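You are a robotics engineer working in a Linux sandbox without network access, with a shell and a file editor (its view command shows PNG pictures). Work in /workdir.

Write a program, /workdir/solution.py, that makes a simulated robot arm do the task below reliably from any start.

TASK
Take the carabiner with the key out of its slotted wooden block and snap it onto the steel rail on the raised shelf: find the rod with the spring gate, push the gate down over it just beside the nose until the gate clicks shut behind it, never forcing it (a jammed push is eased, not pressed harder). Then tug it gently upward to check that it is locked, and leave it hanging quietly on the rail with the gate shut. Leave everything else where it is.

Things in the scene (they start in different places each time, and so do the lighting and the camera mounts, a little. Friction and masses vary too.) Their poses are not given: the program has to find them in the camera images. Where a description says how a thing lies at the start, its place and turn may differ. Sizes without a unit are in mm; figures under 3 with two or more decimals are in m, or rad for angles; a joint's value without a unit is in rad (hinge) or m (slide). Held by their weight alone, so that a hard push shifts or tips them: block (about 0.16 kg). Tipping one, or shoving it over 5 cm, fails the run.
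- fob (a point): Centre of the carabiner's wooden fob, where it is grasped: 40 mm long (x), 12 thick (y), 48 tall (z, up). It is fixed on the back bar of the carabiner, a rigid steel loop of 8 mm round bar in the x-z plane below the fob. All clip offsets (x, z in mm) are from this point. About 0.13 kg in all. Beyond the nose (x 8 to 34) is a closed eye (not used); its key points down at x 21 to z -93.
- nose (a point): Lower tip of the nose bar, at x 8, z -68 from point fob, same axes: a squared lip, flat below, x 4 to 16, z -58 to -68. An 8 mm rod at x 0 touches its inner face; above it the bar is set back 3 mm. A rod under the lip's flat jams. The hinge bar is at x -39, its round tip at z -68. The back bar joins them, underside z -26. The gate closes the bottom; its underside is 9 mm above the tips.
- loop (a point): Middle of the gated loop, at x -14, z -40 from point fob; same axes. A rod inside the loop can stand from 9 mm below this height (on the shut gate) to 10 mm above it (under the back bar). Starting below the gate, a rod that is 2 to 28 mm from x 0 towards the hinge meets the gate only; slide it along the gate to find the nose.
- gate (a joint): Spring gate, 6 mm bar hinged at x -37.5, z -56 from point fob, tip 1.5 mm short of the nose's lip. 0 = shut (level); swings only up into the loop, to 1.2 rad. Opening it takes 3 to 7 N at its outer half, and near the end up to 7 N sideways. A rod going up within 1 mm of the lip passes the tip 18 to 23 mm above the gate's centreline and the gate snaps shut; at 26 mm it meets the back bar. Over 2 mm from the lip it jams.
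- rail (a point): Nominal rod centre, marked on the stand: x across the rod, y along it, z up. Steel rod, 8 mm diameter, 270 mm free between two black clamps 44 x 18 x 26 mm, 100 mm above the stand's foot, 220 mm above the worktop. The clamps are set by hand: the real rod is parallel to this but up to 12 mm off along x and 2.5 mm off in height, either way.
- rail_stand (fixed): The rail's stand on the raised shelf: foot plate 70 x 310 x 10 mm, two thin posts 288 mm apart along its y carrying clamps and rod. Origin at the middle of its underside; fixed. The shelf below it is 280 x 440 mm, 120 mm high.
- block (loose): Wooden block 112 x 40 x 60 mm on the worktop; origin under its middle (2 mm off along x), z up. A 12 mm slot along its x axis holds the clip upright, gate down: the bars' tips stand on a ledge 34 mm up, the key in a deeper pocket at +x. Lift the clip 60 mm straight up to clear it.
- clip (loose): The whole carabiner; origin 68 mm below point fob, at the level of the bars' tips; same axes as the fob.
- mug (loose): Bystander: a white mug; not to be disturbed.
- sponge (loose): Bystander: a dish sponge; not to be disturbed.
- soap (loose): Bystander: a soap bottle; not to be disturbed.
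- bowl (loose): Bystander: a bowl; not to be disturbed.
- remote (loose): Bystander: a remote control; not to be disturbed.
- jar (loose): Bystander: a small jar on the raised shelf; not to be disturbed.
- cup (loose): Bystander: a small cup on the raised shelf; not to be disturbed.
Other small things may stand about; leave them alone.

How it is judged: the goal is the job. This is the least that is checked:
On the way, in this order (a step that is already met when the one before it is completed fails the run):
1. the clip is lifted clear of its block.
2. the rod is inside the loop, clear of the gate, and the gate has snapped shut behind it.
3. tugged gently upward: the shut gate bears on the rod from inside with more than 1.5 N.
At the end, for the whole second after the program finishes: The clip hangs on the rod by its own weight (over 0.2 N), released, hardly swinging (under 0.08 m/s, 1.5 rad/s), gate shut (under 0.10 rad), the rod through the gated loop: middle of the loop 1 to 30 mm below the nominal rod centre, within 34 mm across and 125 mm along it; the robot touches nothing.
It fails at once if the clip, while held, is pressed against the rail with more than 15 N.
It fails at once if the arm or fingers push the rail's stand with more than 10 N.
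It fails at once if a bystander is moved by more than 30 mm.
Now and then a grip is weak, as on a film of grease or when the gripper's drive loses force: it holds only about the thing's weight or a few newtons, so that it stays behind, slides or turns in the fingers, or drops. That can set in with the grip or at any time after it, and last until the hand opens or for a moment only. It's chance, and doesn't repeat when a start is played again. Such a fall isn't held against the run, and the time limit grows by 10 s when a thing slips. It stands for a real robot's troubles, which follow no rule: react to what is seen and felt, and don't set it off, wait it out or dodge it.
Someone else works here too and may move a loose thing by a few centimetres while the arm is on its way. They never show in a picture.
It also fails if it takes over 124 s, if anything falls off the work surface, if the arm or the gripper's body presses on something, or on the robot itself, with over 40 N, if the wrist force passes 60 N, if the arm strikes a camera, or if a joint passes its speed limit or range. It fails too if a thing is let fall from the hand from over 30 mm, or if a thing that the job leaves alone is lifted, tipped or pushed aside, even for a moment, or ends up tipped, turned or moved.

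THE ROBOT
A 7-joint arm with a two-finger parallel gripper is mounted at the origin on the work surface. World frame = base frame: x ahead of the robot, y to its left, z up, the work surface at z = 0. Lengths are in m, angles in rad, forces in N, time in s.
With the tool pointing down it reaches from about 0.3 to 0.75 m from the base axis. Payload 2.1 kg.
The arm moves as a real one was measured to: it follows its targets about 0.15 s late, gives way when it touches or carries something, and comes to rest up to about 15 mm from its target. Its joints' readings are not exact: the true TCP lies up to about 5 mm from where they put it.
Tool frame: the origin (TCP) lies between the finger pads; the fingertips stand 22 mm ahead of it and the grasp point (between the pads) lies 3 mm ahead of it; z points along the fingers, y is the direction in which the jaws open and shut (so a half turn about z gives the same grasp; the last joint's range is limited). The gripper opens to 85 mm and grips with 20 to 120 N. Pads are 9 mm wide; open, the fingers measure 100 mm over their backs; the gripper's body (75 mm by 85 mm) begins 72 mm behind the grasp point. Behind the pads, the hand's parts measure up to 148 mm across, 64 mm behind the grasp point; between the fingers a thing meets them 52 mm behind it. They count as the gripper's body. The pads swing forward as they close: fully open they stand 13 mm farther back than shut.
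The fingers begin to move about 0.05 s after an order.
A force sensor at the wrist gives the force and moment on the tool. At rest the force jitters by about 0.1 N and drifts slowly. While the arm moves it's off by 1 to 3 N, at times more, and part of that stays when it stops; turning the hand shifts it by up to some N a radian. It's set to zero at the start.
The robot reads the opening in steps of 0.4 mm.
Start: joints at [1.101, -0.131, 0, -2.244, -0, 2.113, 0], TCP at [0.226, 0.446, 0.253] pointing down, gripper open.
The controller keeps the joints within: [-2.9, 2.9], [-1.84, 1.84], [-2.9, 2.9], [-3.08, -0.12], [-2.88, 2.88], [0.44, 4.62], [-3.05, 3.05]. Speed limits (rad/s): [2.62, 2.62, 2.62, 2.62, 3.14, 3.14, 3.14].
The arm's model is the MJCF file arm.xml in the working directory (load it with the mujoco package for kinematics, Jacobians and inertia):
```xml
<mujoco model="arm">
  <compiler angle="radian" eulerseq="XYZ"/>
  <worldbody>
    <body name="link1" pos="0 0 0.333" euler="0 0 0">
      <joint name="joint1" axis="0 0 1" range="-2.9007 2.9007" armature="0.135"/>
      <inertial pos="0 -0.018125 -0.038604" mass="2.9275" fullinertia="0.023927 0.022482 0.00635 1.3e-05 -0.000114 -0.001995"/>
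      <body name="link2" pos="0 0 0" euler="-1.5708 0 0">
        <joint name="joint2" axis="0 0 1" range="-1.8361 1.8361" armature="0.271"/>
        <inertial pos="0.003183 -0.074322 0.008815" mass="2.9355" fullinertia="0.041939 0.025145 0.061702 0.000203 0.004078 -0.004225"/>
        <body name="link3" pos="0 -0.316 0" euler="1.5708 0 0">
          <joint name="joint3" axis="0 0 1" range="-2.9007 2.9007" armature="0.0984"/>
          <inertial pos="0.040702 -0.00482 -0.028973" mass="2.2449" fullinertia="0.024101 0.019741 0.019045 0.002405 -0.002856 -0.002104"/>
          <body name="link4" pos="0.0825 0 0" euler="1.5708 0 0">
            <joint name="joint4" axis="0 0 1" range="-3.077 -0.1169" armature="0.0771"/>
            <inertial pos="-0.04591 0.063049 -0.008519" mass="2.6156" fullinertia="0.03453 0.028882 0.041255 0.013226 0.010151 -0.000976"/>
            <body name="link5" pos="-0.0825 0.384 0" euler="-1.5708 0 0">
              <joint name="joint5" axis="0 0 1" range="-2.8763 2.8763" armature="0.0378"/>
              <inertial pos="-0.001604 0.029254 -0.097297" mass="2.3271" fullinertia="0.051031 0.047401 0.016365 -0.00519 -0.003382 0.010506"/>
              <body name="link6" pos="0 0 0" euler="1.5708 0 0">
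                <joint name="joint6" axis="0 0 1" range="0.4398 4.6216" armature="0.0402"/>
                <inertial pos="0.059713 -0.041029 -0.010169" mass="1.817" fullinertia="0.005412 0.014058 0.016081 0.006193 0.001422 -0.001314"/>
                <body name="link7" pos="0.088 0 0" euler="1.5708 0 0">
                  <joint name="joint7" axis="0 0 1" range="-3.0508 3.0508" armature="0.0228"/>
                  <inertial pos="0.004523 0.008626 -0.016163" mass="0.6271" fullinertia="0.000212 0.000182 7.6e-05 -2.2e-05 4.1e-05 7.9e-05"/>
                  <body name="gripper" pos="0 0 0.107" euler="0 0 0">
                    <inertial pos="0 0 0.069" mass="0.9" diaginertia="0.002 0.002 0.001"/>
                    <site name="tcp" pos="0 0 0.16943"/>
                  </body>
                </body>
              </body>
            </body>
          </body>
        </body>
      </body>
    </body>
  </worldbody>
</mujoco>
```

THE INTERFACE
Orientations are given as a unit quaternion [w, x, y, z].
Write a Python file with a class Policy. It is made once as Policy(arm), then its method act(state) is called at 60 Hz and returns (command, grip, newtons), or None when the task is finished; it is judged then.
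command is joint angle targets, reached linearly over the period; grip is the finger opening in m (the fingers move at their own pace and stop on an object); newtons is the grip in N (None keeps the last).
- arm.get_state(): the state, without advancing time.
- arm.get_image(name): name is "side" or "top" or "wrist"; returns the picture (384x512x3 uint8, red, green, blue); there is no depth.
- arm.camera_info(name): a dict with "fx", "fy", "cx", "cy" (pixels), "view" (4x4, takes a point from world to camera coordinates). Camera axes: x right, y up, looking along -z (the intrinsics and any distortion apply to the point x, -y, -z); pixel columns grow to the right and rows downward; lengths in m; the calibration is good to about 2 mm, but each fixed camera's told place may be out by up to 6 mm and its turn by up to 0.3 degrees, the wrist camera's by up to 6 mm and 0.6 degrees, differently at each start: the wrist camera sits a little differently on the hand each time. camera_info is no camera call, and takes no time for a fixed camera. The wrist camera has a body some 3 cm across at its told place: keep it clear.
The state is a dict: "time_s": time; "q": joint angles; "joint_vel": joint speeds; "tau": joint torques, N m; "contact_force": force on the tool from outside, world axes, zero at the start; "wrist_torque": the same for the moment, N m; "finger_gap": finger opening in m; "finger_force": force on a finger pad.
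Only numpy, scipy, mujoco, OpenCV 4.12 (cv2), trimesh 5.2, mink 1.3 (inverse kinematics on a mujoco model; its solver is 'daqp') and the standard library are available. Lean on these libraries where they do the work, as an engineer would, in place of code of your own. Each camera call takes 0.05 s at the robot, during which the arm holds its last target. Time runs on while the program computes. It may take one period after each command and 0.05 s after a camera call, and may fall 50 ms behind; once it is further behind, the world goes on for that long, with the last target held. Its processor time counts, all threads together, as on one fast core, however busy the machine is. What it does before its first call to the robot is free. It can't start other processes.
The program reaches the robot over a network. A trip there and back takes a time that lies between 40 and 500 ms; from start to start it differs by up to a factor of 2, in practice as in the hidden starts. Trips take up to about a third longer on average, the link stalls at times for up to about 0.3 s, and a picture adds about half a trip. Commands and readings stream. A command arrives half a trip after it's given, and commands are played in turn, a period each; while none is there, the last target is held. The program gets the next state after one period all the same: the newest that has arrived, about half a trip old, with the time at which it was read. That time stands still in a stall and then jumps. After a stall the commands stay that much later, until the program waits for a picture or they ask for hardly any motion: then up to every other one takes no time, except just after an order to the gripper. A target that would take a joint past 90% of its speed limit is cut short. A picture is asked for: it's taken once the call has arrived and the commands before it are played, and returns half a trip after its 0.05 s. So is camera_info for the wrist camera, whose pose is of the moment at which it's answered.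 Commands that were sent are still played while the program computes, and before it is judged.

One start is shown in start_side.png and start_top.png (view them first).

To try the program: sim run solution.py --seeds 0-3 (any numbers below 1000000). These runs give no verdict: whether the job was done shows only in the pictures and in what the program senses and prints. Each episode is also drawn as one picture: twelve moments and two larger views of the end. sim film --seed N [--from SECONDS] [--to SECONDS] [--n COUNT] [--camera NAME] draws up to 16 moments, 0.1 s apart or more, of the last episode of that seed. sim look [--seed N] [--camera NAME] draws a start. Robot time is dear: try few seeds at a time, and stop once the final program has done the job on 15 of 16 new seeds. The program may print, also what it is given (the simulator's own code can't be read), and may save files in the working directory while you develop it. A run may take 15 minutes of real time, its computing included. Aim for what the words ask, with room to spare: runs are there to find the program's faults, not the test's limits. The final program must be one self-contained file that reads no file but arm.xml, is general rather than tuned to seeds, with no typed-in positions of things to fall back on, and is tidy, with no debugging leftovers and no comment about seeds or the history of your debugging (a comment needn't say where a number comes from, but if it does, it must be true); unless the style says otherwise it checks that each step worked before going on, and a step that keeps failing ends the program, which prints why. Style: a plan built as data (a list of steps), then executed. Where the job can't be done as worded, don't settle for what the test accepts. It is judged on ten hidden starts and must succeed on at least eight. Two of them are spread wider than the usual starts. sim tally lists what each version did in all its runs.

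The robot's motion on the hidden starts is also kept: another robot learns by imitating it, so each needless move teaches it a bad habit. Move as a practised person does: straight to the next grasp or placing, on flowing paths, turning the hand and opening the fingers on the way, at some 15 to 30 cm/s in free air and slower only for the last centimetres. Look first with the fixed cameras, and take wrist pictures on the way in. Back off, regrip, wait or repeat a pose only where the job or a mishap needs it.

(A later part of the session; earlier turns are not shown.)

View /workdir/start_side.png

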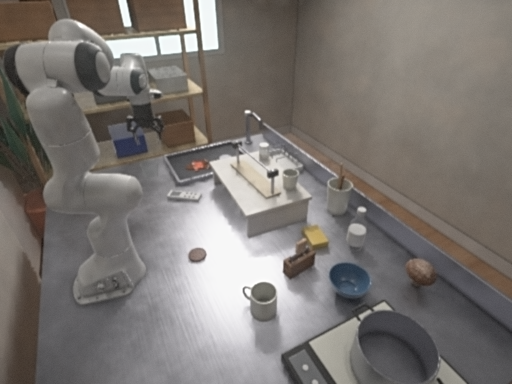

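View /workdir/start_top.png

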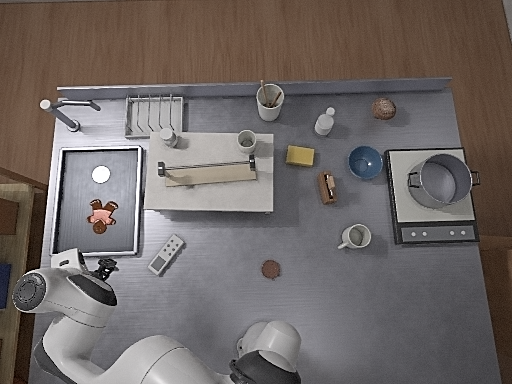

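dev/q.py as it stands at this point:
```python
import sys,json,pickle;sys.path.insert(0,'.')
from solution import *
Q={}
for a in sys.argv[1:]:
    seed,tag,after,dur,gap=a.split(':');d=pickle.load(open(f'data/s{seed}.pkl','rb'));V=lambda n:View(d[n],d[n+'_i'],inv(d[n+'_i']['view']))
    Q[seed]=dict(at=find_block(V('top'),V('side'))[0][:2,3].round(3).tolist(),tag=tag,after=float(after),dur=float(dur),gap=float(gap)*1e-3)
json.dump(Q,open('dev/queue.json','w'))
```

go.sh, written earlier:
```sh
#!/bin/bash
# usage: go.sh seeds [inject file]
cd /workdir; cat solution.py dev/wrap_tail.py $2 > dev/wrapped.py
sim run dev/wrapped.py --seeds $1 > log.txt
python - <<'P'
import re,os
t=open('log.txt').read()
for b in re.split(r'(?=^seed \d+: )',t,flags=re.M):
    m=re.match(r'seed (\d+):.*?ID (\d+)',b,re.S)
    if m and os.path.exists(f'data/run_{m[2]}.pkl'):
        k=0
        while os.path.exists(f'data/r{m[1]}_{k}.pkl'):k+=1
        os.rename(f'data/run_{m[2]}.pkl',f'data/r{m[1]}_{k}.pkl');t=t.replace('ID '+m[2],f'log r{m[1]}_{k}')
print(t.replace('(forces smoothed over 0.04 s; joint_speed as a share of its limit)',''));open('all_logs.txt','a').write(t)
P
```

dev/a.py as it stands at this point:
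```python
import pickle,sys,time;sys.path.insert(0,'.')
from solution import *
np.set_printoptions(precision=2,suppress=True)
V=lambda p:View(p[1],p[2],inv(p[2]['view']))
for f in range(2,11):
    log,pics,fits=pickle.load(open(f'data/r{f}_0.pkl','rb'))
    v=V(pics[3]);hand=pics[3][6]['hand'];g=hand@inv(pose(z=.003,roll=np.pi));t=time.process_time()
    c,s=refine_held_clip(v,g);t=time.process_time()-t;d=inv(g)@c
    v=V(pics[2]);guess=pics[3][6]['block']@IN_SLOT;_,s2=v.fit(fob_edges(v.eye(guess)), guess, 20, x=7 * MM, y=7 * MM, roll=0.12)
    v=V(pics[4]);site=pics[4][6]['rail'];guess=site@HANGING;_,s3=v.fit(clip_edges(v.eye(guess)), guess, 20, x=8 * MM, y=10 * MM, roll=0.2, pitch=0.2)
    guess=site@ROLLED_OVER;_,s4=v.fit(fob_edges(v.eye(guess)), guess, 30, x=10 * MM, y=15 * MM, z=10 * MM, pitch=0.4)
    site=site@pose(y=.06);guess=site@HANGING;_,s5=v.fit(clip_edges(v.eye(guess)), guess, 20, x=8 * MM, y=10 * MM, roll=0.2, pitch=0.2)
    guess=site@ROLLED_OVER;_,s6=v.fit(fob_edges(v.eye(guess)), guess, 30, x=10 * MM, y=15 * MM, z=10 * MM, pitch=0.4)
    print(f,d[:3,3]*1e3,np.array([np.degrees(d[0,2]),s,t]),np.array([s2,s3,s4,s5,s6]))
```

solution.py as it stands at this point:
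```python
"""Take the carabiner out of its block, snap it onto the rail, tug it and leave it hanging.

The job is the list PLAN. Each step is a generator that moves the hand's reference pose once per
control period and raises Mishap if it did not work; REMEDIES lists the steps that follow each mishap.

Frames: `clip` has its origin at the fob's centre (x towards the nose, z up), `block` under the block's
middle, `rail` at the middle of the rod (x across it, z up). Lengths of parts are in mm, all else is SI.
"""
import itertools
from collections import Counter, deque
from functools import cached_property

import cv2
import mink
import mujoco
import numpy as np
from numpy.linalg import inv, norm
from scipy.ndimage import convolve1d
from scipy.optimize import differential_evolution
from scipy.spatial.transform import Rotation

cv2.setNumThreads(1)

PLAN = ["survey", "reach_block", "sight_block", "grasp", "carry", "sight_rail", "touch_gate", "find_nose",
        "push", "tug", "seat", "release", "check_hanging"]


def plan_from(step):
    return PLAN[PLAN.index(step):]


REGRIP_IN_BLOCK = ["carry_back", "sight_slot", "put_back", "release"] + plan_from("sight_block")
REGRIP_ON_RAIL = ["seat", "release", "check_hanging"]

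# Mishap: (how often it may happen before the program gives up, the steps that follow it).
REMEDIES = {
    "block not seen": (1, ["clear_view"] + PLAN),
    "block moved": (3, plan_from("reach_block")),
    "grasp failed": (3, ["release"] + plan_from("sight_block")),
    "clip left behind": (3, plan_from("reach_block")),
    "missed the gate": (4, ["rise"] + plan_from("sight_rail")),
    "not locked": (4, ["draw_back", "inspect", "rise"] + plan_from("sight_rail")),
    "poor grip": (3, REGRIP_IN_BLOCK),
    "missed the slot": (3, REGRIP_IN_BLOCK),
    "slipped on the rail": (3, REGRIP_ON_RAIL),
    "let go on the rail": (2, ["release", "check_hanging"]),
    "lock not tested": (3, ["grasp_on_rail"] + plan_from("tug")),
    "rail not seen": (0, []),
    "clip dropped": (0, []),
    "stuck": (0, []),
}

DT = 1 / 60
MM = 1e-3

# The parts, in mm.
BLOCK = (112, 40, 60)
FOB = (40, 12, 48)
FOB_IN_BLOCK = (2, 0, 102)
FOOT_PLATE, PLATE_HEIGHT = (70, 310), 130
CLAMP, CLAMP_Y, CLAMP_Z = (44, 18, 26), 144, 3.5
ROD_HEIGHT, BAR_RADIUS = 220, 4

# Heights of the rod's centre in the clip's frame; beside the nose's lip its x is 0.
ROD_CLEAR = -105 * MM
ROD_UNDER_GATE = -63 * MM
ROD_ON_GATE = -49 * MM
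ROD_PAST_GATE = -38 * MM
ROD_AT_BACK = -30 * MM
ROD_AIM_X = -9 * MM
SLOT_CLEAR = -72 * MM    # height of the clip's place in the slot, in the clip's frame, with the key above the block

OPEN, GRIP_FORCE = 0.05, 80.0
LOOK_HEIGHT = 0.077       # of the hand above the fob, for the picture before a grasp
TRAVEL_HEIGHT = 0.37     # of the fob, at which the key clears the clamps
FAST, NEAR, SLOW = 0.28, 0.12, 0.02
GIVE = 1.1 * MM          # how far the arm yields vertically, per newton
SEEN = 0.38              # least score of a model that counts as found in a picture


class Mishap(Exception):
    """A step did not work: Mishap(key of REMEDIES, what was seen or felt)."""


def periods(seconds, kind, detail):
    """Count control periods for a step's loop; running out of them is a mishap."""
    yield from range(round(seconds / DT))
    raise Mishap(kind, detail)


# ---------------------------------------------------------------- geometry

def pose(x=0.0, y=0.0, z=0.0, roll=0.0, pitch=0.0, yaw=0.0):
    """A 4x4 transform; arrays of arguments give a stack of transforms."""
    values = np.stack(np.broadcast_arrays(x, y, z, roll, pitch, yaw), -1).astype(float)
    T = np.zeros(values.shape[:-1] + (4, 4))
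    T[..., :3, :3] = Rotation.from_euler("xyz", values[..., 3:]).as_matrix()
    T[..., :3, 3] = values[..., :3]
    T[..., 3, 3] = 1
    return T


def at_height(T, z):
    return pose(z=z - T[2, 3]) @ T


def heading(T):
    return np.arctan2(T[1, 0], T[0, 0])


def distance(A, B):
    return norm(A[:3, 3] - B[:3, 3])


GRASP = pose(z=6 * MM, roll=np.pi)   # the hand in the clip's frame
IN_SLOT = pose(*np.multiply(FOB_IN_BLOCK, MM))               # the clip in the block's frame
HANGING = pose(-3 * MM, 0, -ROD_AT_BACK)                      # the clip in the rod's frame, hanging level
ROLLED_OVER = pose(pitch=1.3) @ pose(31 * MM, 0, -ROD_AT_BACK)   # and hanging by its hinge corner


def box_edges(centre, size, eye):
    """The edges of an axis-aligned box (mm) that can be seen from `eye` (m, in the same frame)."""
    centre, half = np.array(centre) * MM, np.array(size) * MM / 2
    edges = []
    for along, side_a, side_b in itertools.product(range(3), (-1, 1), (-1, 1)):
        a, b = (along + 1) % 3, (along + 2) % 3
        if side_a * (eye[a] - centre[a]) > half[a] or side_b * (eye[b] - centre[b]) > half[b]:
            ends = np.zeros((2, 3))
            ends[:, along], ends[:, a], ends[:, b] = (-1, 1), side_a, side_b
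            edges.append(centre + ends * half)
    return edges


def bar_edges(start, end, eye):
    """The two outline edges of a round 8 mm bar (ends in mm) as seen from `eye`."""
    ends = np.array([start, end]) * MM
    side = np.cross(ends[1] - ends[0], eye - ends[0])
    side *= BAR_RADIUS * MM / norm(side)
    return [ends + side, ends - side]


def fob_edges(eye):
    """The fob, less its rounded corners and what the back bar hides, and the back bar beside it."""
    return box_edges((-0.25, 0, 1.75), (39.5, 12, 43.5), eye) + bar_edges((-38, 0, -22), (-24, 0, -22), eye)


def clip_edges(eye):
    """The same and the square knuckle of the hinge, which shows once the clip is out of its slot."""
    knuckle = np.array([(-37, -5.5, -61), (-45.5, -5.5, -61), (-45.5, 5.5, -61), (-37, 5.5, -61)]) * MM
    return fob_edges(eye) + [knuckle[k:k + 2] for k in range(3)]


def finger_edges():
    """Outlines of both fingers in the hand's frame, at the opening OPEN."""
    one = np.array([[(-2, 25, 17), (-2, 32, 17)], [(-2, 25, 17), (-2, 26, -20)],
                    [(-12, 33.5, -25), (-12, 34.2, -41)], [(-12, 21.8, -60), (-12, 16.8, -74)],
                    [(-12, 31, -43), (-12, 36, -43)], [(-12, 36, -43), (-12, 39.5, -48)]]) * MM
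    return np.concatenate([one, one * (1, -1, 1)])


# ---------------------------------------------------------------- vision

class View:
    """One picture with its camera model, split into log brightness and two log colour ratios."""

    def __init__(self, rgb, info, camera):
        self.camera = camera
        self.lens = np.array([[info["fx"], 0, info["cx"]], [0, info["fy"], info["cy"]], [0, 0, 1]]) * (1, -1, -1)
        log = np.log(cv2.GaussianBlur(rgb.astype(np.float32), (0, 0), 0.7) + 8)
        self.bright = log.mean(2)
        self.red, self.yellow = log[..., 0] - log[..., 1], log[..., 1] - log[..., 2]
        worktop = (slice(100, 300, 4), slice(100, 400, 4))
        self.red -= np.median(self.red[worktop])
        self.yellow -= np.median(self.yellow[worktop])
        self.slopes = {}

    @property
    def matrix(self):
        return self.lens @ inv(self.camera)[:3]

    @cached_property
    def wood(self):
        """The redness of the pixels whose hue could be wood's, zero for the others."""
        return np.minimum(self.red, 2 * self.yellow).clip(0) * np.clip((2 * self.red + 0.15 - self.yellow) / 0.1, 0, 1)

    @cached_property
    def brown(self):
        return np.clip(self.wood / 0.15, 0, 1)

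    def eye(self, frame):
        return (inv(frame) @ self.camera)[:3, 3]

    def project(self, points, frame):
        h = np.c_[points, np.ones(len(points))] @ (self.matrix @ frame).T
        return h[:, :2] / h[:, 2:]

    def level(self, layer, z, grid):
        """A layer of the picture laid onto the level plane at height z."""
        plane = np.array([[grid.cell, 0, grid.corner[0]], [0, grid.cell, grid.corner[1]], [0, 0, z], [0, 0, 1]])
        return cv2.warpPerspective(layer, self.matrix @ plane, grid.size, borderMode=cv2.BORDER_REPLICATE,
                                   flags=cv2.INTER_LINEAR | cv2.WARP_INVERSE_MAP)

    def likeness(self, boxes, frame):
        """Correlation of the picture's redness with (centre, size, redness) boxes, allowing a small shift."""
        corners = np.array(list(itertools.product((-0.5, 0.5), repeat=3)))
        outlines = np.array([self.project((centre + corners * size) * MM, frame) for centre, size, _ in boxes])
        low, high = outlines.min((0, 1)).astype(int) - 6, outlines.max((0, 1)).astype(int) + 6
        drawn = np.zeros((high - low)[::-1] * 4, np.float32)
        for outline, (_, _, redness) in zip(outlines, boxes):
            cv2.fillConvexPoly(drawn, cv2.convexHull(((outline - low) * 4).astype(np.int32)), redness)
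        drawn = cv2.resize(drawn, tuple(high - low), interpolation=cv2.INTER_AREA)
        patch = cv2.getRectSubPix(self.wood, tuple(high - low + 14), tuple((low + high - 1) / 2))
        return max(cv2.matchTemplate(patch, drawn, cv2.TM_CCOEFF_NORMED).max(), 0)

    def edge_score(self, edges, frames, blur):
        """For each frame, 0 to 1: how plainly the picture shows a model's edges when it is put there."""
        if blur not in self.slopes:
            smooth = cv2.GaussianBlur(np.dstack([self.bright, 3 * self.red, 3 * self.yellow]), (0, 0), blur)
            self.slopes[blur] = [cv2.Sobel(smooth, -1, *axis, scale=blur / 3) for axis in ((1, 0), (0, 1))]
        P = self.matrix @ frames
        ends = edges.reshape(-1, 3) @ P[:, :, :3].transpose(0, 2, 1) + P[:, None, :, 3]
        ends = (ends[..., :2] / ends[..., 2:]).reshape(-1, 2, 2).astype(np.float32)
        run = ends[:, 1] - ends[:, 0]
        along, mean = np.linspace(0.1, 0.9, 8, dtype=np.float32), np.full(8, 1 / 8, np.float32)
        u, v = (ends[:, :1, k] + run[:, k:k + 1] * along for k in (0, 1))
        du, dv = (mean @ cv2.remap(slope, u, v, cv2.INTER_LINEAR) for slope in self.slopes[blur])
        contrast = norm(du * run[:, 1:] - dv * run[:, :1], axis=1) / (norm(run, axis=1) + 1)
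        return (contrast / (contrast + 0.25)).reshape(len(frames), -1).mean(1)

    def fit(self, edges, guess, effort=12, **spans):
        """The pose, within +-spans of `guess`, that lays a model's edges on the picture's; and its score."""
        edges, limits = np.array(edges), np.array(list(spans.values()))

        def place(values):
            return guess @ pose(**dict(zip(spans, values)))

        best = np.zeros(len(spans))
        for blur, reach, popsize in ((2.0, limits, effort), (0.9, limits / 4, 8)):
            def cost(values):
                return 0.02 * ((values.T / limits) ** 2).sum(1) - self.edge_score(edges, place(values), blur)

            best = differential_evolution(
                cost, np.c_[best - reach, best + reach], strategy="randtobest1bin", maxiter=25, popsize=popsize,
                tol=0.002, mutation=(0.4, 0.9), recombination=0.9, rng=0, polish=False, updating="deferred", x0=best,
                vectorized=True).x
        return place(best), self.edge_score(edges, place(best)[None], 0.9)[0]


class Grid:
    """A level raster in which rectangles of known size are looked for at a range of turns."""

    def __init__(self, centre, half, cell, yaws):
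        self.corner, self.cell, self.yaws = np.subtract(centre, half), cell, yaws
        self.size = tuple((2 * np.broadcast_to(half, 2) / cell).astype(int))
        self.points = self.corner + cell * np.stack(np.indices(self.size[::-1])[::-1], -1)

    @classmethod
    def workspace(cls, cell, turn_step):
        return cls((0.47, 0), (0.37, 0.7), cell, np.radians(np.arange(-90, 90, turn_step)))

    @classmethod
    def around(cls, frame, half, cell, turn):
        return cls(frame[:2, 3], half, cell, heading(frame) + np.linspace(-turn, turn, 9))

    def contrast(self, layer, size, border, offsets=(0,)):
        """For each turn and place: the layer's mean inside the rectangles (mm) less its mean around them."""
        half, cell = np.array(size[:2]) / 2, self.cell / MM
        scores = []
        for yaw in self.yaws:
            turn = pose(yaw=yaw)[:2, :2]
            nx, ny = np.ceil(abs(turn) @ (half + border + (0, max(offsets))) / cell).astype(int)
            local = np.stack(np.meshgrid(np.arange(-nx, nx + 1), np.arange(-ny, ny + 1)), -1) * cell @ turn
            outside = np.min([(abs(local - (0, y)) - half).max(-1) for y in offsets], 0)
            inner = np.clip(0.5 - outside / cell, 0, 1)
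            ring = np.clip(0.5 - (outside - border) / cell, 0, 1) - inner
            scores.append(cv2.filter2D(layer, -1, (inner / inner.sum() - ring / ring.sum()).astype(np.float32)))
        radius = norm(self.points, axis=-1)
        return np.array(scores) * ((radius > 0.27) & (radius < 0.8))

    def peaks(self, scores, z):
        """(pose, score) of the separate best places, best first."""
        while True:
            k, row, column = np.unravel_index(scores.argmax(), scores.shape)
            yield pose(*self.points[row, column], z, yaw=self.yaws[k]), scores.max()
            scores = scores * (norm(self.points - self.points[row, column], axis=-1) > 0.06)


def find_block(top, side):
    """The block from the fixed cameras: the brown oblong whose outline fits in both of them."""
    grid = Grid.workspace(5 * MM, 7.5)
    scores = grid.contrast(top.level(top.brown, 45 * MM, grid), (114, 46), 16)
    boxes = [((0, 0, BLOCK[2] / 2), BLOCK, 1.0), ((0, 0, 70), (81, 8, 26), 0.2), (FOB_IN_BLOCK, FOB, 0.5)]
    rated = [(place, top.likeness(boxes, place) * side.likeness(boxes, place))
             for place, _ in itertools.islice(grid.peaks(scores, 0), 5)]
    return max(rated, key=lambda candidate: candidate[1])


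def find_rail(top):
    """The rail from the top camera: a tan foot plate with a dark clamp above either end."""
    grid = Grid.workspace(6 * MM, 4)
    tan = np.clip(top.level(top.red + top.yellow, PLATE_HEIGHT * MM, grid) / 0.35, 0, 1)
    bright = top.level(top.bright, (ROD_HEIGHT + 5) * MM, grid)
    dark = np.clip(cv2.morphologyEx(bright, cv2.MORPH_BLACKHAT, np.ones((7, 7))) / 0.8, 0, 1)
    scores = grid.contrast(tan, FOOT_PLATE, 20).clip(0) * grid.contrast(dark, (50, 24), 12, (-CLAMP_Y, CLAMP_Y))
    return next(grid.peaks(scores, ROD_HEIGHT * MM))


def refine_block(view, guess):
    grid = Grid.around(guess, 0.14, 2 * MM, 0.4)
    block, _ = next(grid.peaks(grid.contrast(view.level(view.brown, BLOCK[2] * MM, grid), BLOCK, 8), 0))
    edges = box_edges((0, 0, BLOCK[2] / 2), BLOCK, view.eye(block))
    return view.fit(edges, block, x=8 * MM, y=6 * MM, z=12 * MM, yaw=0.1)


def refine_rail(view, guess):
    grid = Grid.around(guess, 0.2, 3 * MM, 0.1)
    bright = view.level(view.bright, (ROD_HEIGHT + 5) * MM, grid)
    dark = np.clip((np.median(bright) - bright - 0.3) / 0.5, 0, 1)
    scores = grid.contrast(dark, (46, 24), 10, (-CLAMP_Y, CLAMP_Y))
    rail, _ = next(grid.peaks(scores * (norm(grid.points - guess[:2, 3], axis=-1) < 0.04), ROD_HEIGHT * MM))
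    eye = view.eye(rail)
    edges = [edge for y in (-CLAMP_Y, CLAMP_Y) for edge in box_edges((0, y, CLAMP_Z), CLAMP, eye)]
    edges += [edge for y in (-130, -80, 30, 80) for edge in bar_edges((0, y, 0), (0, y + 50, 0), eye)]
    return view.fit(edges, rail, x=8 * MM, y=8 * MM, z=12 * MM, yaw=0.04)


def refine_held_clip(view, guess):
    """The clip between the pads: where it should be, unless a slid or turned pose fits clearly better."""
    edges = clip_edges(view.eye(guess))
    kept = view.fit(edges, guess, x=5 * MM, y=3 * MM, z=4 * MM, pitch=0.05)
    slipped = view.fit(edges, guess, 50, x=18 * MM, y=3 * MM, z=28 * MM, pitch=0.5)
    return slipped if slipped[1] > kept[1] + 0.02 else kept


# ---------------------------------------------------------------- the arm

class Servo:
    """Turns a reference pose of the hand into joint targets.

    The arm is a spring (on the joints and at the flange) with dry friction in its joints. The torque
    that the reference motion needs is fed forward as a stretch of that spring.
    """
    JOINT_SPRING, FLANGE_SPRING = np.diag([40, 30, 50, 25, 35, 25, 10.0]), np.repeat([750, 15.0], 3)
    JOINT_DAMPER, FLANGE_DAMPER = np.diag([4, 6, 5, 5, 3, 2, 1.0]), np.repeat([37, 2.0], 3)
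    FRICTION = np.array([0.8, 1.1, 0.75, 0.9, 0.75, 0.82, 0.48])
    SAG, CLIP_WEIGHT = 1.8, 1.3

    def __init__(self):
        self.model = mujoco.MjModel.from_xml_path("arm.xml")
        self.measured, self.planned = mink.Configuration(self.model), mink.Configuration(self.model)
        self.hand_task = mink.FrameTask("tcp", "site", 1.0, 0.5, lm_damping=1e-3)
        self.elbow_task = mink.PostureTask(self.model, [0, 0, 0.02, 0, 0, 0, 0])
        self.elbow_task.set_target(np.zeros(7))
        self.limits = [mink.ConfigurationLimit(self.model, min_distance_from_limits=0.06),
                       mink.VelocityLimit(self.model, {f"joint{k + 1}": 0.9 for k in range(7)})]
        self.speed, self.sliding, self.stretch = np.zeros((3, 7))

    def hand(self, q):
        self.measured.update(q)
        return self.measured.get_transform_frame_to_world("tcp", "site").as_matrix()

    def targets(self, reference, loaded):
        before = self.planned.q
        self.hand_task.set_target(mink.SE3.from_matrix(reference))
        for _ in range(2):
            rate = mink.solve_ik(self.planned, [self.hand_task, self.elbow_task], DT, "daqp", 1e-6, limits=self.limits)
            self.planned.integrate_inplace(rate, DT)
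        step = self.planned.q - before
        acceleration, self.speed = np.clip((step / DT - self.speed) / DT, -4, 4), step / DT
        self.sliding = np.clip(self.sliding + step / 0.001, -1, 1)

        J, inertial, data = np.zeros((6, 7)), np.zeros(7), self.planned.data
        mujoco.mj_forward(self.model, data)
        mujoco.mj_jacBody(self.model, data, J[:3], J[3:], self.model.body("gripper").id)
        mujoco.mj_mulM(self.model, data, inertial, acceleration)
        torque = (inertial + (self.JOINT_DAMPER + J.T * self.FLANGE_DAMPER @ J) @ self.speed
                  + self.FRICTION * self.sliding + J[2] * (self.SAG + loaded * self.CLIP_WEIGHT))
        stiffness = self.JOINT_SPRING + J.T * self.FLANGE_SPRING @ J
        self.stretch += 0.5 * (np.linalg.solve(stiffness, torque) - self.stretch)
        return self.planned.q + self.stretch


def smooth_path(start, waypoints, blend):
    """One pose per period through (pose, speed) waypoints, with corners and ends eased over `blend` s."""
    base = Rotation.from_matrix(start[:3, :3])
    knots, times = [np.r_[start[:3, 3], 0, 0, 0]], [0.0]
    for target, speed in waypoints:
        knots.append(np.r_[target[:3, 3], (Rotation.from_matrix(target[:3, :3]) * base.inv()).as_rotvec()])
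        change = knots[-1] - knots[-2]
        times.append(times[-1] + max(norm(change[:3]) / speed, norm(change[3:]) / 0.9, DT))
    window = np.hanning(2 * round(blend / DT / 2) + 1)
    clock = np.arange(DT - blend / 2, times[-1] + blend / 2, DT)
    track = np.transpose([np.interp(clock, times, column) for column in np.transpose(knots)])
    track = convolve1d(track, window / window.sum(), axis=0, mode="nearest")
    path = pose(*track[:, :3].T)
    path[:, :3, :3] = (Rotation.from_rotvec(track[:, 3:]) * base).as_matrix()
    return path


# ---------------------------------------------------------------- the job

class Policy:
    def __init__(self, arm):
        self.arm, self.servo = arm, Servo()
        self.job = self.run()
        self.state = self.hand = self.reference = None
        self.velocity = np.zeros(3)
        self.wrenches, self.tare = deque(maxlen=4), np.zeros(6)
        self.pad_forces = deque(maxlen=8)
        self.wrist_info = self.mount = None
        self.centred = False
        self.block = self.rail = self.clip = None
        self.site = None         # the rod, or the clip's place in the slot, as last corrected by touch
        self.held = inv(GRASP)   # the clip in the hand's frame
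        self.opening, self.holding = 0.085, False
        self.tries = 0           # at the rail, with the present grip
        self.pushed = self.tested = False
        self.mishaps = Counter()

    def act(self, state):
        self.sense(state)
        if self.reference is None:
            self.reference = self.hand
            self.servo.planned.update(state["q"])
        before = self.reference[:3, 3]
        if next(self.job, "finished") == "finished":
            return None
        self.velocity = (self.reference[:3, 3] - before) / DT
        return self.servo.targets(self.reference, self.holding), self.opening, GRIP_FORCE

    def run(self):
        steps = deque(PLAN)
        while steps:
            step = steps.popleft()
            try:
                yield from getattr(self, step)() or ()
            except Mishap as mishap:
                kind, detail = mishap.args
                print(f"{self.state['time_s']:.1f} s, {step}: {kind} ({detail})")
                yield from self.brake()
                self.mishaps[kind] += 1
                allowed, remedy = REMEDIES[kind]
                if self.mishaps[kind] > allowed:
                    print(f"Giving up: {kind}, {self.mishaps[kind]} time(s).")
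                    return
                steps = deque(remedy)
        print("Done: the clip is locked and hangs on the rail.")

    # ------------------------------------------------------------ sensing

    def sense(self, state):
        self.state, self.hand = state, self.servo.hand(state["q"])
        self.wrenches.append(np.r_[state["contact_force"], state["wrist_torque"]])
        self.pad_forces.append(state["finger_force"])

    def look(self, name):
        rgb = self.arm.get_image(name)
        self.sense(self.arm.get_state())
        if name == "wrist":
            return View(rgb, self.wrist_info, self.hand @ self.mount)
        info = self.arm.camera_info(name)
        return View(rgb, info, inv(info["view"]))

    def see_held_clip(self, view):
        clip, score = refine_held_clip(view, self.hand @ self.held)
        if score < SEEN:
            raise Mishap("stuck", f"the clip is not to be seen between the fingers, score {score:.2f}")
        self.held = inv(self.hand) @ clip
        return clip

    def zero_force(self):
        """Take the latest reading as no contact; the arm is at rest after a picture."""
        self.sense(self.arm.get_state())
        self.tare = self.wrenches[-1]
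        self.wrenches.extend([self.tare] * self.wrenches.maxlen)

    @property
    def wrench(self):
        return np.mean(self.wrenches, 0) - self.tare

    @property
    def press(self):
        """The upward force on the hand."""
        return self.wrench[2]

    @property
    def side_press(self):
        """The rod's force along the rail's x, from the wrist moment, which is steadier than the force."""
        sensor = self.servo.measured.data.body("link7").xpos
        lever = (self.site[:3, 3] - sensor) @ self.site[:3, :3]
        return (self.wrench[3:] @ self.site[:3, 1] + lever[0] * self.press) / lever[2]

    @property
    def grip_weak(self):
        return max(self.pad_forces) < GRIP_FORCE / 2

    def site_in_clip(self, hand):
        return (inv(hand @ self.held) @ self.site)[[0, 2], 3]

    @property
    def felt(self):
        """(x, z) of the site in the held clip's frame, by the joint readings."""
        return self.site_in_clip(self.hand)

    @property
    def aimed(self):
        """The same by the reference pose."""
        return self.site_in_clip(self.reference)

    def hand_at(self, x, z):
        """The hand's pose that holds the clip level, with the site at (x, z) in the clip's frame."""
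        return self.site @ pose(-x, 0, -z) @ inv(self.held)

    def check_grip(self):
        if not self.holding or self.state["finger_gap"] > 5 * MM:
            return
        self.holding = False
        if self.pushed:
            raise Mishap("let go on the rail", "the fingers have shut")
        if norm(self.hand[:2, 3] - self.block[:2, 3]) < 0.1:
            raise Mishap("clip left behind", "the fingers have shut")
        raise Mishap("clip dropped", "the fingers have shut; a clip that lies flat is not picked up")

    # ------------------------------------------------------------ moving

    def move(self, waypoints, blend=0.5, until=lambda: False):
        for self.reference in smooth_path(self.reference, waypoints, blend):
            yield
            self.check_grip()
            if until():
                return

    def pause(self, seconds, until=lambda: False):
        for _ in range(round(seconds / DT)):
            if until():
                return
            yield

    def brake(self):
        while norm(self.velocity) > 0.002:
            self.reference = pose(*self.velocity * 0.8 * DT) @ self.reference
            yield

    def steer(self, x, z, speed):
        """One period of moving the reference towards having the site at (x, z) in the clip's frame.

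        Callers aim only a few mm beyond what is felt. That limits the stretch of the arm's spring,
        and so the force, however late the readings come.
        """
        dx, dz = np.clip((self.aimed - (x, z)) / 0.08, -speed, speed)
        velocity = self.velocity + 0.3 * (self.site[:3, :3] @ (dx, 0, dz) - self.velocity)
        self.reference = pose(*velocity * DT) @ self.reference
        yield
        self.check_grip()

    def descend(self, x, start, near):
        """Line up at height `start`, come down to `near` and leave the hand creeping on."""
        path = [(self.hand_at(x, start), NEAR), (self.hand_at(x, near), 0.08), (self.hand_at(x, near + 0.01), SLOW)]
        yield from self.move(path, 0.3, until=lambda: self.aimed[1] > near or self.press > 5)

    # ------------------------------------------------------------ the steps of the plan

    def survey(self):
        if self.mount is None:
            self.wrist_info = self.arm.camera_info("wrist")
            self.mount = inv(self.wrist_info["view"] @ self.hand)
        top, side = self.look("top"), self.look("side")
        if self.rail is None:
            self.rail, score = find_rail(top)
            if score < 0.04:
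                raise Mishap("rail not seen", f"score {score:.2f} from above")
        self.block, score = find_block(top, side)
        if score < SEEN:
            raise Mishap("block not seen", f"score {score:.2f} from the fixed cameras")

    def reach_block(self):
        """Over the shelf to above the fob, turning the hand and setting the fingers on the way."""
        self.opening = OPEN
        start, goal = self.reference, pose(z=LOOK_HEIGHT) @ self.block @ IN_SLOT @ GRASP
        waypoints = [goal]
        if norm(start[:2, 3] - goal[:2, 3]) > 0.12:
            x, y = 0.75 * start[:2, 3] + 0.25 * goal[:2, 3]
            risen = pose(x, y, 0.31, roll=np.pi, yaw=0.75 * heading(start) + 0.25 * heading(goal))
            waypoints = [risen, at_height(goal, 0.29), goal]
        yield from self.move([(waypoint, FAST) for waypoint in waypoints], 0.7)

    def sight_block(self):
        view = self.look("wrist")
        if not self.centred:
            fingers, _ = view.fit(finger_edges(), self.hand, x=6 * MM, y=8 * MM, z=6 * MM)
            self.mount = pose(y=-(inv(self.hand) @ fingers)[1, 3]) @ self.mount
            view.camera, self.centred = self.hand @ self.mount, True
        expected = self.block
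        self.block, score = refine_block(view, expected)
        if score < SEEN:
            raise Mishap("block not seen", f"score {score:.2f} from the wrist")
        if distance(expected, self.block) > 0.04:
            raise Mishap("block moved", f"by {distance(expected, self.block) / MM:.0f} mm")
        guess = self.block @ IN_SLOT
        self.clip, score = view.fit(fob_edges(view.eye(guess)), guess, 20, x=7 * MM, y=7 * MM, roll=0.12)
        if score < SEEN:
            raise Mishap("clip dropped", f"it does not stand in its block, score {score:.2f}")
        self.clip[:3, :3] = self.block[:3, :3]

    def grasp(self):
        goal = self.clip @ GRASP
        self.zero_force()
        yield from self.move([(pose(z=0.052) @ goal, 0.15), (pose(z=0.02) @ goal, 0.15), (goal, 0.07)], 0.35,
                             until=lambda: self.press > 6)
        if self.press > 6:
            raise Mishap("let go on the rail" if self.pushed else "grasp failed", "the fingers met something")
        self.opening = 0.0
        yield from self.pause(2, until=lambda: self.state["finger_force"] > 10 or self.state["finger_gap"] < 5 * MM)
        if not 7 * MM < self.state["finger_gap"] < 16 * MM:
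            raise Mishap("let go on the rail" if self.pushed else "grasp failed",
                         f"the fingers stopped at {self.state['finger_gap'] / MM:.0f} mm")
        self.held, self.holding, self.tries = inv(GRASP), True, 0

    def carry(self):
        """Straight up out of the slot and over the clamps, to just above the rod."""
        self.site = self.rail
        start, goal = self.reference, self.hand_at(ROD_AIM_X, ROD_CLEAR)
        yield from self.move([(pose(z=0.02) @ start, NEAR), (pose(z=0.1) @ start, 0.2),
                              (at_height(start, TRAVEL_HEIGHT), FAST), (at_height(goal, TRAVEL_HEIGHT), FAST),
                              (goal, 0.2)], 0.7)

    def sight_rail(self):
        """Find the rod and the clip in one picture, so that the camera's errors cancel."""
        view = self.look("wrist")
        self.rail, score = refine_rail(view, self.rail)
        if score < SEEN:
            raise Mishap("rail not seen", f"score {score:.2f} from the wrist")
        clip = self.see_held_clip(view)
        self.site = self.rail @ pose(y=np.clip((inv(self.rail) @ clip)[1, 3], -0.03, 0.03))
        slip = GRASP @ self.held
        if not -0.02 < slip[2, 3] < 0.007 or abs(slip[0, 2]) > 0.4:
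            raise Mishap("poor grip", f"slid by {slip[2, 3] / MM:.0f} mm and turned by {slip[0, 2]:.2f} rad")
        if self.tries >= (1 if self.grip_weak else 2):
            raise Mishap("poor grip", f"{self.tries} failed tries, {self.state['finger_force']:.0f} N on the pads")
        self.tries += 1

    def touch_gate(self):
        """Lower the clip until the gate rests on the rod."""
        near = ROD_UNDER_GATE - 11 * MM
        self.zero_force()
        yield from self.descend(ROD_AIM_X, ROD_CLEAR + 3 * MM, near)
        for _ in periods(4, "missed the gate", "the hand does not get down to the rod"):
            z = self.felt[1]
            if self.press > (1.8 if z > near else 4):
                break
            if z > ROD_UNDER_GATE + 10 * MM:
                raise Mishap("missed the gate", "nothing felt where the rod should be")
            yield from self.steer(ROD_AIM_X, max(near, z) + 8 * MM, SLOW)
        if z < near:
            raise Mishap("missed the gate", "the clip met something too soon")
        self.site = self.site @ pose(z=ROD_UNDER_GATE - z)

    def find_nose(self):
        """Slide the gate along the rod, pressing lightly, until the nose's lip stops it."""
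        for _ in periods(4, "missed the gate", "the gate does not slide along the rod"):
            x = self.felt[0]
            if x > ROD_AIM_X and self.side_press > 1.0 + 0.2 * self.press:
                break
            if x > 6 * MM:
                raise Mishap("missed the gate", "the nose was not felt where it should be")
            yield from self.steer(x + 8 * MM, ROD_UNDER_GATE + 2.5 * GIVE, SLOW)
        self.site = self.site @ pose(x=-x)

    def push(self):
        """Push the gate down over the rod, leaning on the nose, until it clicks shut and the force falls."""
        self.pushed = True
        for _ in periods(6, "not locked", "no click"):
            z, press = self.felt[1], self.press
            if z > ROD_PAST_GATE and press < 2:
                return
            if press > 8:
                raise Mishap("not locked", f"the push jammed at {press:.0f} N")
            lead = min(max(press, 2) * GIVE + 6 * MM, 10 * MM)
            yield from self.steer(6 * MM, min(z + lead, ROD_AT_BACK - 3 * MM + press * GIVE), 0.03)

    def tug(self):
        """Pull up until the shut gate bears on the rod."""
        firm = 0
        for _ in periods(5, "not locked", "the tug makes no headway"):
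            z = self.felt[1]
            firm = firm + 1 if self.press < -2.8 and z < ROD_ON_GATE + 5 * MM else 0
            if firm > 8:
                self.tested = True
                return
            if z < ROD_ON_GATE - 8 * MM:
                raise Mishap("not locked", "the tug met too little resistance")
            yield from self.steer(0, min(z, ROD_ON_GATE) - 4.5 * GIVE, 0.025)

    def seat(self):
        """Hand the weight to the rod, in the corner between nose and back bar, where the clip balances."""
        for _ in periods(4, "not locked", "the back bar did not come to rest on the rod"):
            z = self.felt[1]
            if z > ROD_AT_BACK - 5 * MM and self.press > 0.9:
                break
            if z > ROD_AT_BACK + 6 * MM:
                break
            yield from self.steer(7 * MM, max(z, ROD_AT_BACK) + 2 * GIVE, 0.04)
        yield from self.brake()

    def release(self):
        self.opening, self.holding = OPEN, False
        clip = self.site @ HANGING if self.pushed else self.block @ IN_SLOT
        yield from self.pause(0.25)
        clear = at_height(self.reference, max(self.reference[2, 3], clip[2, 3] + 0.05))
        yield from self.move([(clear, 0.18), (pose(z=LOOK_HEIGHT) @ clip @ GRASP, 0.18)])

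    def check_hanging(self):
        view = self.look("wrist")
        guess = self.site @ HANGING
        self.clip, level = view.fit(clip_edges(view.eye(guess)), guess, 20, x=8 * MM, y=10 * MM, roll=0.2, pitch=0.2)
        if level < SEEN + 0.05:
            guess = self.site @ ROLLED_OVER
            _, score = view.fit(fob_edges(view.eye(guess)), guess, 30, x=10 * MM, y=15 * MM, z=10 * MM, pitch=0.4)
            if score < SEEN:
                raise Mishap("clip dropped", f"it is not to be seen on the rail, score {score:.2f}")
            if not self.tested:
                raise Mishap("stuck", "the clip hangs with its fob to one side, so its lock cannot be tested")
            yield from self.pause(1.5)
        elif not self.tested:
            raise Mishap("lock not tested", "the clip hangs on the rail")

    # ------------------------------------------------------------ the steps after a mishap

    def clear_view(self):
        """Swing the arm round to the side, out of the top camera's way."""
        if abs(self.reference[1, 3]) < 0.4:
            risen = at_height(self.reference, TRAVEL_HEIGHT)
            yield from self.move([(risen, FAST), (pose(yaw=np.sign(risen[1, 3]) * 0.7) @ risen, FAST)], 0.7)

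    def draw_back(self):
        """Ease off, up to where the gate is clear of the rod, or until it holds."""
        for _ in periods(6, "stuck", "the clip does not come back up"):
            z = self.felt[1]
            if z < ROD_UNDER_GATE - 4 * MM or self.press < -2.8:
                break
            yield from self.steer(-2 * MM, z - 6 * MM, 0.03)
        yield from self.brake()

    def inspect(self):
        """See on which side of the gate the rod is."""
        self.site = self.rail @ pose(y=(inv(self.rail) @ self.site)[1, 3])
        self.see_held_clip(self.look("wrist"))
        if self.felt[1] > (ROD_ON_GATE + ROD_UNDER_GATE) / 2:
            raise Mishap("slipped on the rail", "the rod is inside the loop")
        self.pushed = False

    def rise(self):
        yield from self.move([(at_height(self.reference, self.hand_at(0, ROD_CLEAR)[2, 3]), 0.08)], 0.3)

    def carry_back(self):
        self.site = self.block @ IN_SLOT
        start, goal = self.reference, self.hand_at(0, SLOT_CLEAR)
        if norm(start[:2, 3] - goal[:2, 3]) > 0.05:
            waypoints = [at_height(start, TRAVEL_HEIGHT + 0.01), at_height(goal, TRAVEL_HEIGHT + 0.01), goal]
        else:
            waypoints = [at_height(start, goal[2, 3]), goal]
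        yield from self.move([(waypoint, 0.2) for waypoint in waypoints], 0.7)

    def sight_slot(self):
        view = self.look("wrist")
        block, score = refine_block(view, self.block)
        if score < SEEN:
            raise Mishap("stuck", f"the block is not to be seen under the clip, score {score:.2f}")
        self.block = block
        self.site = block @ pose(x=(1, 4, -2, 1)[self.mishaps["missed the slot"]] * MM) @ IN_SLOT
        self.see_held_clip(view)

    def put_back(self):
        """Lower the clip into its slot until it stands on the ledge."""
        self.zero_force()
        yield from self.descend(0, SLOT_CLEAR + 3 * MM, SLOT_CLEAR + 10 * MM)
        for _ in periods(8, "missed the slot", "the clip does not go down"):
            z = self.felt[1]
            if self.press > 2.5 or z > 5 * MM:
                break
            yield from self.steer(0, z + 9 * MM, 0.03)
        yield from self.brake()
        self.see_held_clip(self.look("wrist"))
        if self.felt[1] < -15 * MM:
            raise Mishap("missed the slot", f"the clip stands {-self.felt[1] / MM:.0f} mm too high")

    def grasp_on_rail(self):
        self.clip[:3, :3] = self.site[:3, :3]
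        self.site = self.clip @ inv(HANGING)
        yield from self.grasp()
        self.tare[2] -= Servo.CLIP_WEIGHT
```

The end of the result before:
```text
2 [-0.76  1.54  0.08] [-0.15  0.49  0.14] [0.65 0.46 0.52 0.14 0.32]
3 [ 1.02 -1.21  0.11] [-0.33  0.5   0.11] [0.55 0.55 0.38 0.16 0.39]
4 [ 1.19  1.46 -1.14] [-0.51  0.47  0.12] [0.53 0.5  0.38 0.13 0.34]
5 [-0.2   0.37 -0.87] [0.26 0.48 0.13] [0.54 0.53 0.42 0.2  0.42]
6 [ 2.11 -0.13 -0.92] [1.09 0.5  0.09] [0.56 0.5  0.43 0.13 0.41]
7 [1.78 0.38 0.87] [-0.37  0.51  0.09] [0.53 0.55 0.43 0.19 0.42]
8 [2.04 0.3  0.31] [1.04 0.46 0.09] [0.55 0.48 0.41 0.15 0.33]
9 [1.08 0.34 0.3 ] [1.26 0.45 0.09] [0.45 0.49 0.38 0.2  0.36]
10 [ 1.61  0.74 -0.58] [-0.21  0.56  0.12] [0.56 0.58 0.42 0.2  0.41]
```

```bash
cd /workdir; python - <<'E'
s=open('solution.py').read()
def rep(a,b):
    global s
    assert a in s,a
    s=s.replace(a,b)
rep('''    def likeness(''','''    def wood_at(self, point, frame):
        """How wood-coloured the picture is at a point (mm) of a model."""
        return cv2.getRectSubPix(self.wood, (5, 5), tuple(self.project(np.array([point]) * MM, frame)[0])).mean()

    def likeness(''')
open('solution.py','w').write(s)
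E
cat > dev/a.py <<'E'
import pickle,sys,time;sys.path.insert(0,'.')
from solution import *
np.set_printoptions(precision=2,suppress=True)
V=lambda p:View(p[1],p[2],inv(p[2]['view']))
for f in range(2,11):
    log,pics,fits=pickle.load(open(f'data/r{f}_0.pkl','rb'))
    v=V(pics[2]);guess=pics[3][6]['block']@IN_SLOT;c,s2=v.fit(fob_edges(v.eye(guess)), guess, 20, x=7 * MM, y=7 * MM, roll=0.12)
    W=lambda c:np.array([v.wood_at(p,c) for p in((-30,0,-18),(-20,0,5),(-20,0,18),(0,0,24))])
    o=[W(c)]
    v=V(pics[4])
    for site in (pics[4][6]['rail'],pics[4][6]['rail']@pose(y=.06)):
        guess=site@HANGING;c,s3=v.fit(clip_edges(v.eye(guess)), guess, 20, x=8 * MM, y=10 * MM, roll=0.2, pitch=0.2);o.append(W(c))
        guess=site@ROLLED_OVER;c,s4=v.fit(fob_edges(v.eye(guess)), guess, 30, x=10 * MM, y=15 * MM, z=10 * MM, pitch=0.4);o.append(W(c))
    print(f,*o)
E
python dev/a.py
```

```text
2 [0.01 0.14 0.15 0.16] [0.   0.   0.   0.14] [0.12 0.14 0.13 0.13] [0.06 0.06 0.02 0.  ] [0.04 0.   0.   0.  ]
3 [0.   0.14 0.14 0.13] [0.   0.14 0.15 0.15] [0.15 0.15 0.18 0.11] [0.06 0.06 0.02 0.  ] [0.   0.   0.03 0.01]
4 [0.   0.19 0.21 0.15] [0.   0.14 0.17 0.13] [0.17 0.14 0.16 0.01] [0.04 0.04 0.04 0.  ] [0.   0.   0.01 0.  ]
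5 [0.01 0.12 0.13 0.12] [0.   0.11 0.14 0.14] [0.13 0.15 0.16 0.13] [0.06 0.05 0.01 0.  ] [0.04 0.   0.02 0.01]
6 [0.01 0.13 0.14 0.16] [0.   0.14 0.15 0.18] [0.18 0.18 0.17 0.15] [0.06 0.06 0.01 0.  ] [0. 0. 0. 0.]
7 [0.   0.18 0.2  0.18] [0.   0.17 0.2  0.17] [0.17 0.19 0.16 0.11] [0.07 0.07 0.03 0.  ] [0.   0.   0.03 0.01]
8 [0.   0.16 0.17 0.2 ] [0.   0.13 0.16 0.19] [0.18 0.19 0.17 0.17] [0.07 0.   0.   0.  ] [0.01 0.   0.   0.  ]
9 [0.01 0.16 0.2  0.18] [0.   0.11 0.14 0.14] [0.16 0.15 0.16 0.07] [0.05 0.03 0.   0.  ] [0.01 0.   0.   0.  ]
10 [0.   0.23 0.23 0.16] [0.   0.19 0.2  0.14] [0.16 0.14 0.14 0.07] [0.06 0.03 0.   0.  ] [0. 0. 0. 0.]
```

```bash
cd /workdir; python - <<'E'
s=open('solution.py').read()
def rep(a,b):
    global s
    assert a in s,a
    s=s.replace(a,b)
rep('''def refine_held_clip(''','''def stands_upright(view, clip):
    """Whether the picture shows wood at the clip's fob and steel at its back bar."""
    return view.wood_at(FOB_SPOT, clip) > view.wood_at(BAR_SPOT, clip) + WOODEN


def refine_held_clip(''')
rep('FOB_IN_BLOCK = (2, 0, 102)\n','FOB_IN_BLOCK = (2, 0, 102)\nFOB_SPOT, BAR_SPOT = (-20, 0, 12), (-30, 0, -18)   # on the fob and on the back bar, facing the wrist camera\n')
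rep('SEEN = 0.38              # least score of a model that counts as found in a picture\n','SEEN = 0.33              # least score of a model that counts as found in a picture\nWOODEN = 0.06            # least redness of wood against steel\n')
rep('''        self.clip, score = view.fit(fob_edges(view.eye(guess)), guess, 20, x=7 * MM, y=7 * MM, roll=0.12)
        if score < SEEN:
            raise Mishap("clip dropped", f"it does not stand in its block, score {score:.2f}")''','''        self.clip, _ = view.fit(fob_edges(view.eye(guess)), guess, 20, x=7 * MM, y=7 * MM, roll=0.12)
        if not stands_upright(view, self.clip):
            raise Mishap("clip dropped", "it does not stand in its block")''')
a=s.index('        self.clip, level =');b=s.index('    # ------------------------------------------------------------ the steps after')
s=s[:a]+'''        self.clip, _ = view.fit(clip_edges(view.eye(guess)), guess, 20, x=8 * MM, y=10 * MM, roll=0.2, pitch=0.2)
        if stands_upright(view, self.clip):
            if not self.tested:
                raise Mishap("lock not tested", "the clip hangs on the rail")
            return
        guess = self.site @ ROLLED_OVER
        self.clip, _ = view.fit(fob_edges(view.eye(guess)), guess, 30, x=10 * MM, y=15 * MM, z=10 * MM, pitch=0.4)
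        if view.wood_at(FOB_SPOT, self.clip) < WOODEN:
            raise Mishap("clip dropped", "it is not to be seen on the rail")
        if not self.tested:
            raise Mishap("stuck", "the clip hangs with its fob to one side, so its lock cannot be tested")
        yield from self.pause(1.5)   # having rolled over, it swings for about a second

'''+s[b:]
open('solution.py','w').write(s)
E
python dev/q.py 3:carry:0:1.2:14 4:carry:1.8:0.1:12.3 5:find_nose:0:30:11.3 6:tug:0:30:11.3; dev/go.sh 3-6 dev/inj.py | grep -v drawn
```

```text
seed 3: ran (25.93 s, 0.64 s of it while the program computed)
  peaks : {'wrist_N': 6.04, 'joint_speed': 0.27}
  printed:
    log r3_1
    INJECT {'at': [0.56, -0.225], 'tag': 'carry', 'after': 0.0, 'dur': 1.2, 'gap': 0.014}
       fit sight_block 12 [ 1.2 -2.3  3.3] [-0. -0.  0.] 0.44
       fit sight_block 7 [1.4 0.1 1.7] [ 0.   0.  -1.5] 0.51
       fit sight_block 9 [-2.   0.7  0. ] [-1.2  0.  -0. ] 0.55
    8.4 s, carry: clip left behind (the fingers have shut)
       fit sight_block 7 [ 3.4 -0.2  1.1] [0.  0.  0.8] 0.51
       fit sight_block 11 [-1.4  0.2  0. ] [-0.6 -0.  -0. ] 0.49
       fit sight_rail 26 [-3.6  4.5  2.3] [0.  0.  0.5] 0.48
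       fit sight_rail 14 [ 0.7 -1.1  0.2] [ 0.  -0.1 -0. ] 0.50
       fit sight_rail 14 [ 3.6 -0.9 -3.7] [-0.   2.7 -0. ] 0.50
       fit check_hanging 14 [-0.1 -2.2  0. ] [-0.3 -1.2 -0. ] 0.54
    Done: the clip is locked and hangs on the rail.
    survey 0.0, reach_block 0.8, sight_block 4.8, grasp 5.2, carry 6.8, reach_block 8.8, sight_block 10.2, grasp 10.6, carry 12.3, sight_rail 15.6, touch_gate 16.1, find_nose 17.8, push 18.9, tug 20.6, seat 21.9, release 22.9, check_hanging 24.1
    peak {'touch_gate': 1.4, 'find_nose': 4.0, 'push': 4.2, 'tug': 4.9, 'seat': 4.7}
    shift [('find_nose', [0.0, -4.9]), ('push', [1.1, 0.0])]
    WEAK 7.1(carry)-12.3(carry) median 0.0
seed 4: ran (37.91 s, 1.03 s of it while the program computed)
  peaks : {'wrist_N': 7.48, 'joint_speed': 0.28}
  printed:
    log r4_1
    INJECT {'at': [0.5, -0.2], 'tag': 'carry', 'after': 1.8, 'dur': 0.1, 'gap': 0.0123}
       fit sight_block 12 [-4.5  0.8  2. ] [-0. -0.  0.] 0.37
       fit sight_block 7 [ 2.4  0.5 -3.5] [0. 0. 0.] 0.51
       fit sight_block 9 [0.2 0.7 0. ] [-1.3  0.  -0. ] 0.52
       fit sight_rail 26 [-0.2  0.6 -2.5] [0.  0.  0.4] 0.42
       fit sight_rail 14 [-2.2  0.6 -1. ] [-0.   1.3  0. ] 0.37
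       fit sight_rail 14 [  0.2   1.  -22.6] [0.  0.7 0. ] 0.44
    11.1 s, sight_rail: poor grip (slid by -23 mm and turned by 0.01 rad)
       fit sight_slot 7 [ 4.5  0.7 -6.3] [0. 0. 0.] 0.48
       fit sight_slot 14 [-1.2 -0.  -3.3] [-0.  -1.2  0. ] 0.47
       fit sight_slot 14 [ -6.8   0.8 -14.1] [-0.  -8.9  0. ] 0.49
       fit put_back 14 [-1.9  0.6  0.7] [0. 3. 0.] 0.44
       fit put_back 14 [ 9.1  0.2 -0.7] [ 0.  16.7  0. ] 0.47
       fit sight_block 7 [ 2.3  0.5 -3.7] [0.  0.  0.3] 0.49
       fit sight_block 11 [3.7 0.1 0. ] [-0.2  0.   0. ] 0.48
       fit sight_rail 26 [-1.9  1.3 -2.7] [0.  0.  0.1] 0.45
       fit sight_rail 14 [ 0.9  1.3 -0.7] [ 0.  -0.6  0. ] 0.46
       fit sight_rail 14 [ 1.1  1.3 -1. ] [ 0.  -0.8  0. ] 0.46
       fit check_hanging 14 [-0.3 -0.4  0. ] [-0.6 -1.7 -0. ] 0.50
    Done: the clip is locked and hangs on the rail.
    survey 0.0, reach_block 1.1, sight_block 4.9, grasp 5.6, carry 7.3, sight_rail 10.6, carry_back 11.1, sight_slot 15.0, put_back 15.5, release 19.9, sight_block 20.9, grasp 21.4, carry 23.1, sight_rail 26.4, touch_gate 26.9, find_nose 28.6, push 29.9, tug 32.0, seat 33.3, release 34.6, check_hanging 35.8
    peak {'carry_back': 3.5, 'put_back': 4.5, 'touch_gate': 1.5, 'find_nose': 4.3, 'push': 4.3, 'tug': 4.9, 'seat': 4.2}
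    shift [('find_nose', [0.0, -2.2]), ('push', [0.9, 0.0])]
    WEAK 9.5(carry)-9.6(carry) median 0.0
seed 5: ran (21.62 s, 0.6 s of it while the program computed)
  peaks : {'wrist_N': 5.82, 'joint_speed': 0.29}
  printed:
    log r5_1
    INJECT {'at': [0.485, -0.275], 'tag': 'find_nose', 'after': 0.0, 'dur': 30.0, 'gap': 0.011300000000000001}
       fit sight_block 12 [-4.7 -2.1  5. ] [-0.  0.  0.] 0.48
       fit sight_block 7 [ 1.   1.  -2.7] [ 0.   0.  -1.8] 0.57
       fit sight_block 11 [1.6 0.9 0. ] [-1. -0.  0.] 0.54
       fit sight_rail 26 [ 0.4  4.1 -1.1] [ 0.   0.  -0.7] 0.51
       fit sight_rail 14 [-0.6  0.6 -0.5] [ 0.   0.4 -0. ] 0.50
       fit sight_rail 14 [-0.3  0.6 -1.4] [-0.   0.6 -0. ] 0.50
       fit check_hanging 14 [-0.1 -2.4  0. ] [ 0.2 -0.9  0. ] 0.54
    Done: the clip is locked and hangs on the rail.
    survey 0.0, reach_block 0.9, sight_block 5.0, grasp 5.5, carry 7.2, sight_rail 10.7, touch_gate 11.1, find_nose 12.7, push 13.9, tug 15.9, seat 17.3, release 18.4, check_hanging 19.6
    peak {'touch_gate': 1.9, 'find_nose': 4.1, 'push': 4.1, 'tug': 5.0, 'seat': 4.5}
    shift [('find_nose', [0.0, -0.6]), ('push', [0.3, 0.0])]
    WEAK 13.0(find_nose)-18.4(seat) median 25.5
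seed 6: ran (22.16 s, 0.6 s of it while the program computed)
  peaks : {'wrist_N': 5.47, 'joint_speed': 0.35}
  printed:
    log r6_1
    INJECT {'at': [0.355, -0.28], 'tag': 'tug', 'after': 0.0, 'dur': 30.0, 'gap': 0.011300000000000001}
       fit sight_block 12 [-0.  -3.1  0.9] [ 0. -0. -0.] 0.47
       fit sight_block 7 [ 0.8 -1.   2.9] [ 0.   0.  -2.2] 0.61
       fit sight_block 11 [1.  0.9 0. ] [ 0. -0. -0.] 0.56
       fit sight_rail 26 [-3.6  2.2  3.8] [ 0.   0.  -0.4] 0.46
       fit sight_rail 14 [ 2.3 -0.1 -0.9] [-0.   1.1  0. ] 0.50
       fit sight_rail 14 [ 3.2  0.1 -2.5] [-0.   1.9  0. ] 0.51
       fit check_hanging 14 [-0.4 -3.5  0. ] [-1.5 -1.5 -0. ] 0.47
    Done: the clip is locked and hangs on the rail.
    survey 0.0, reach_block 0.7, sight_block 4.7, grasp 5.1, carry 6.8, sight_rail 10.5, touch_gate 10.9, find_nose 12.8, push 14.5, tug 16.6, seat 18.0, release 19.0, check_hanging 20.1
    peak {'touch_gate': 1.7, 'find_nose': 3.7, 'push': 4.3, 'tug': 4.7, 'seat': 4.0}
    shift [('find_nose', [0.0, -4.0]), ('push', [0.5, 0.0])]
    WEAK 17.0(tug)-19.0(seat) median 22.3
4 run
```

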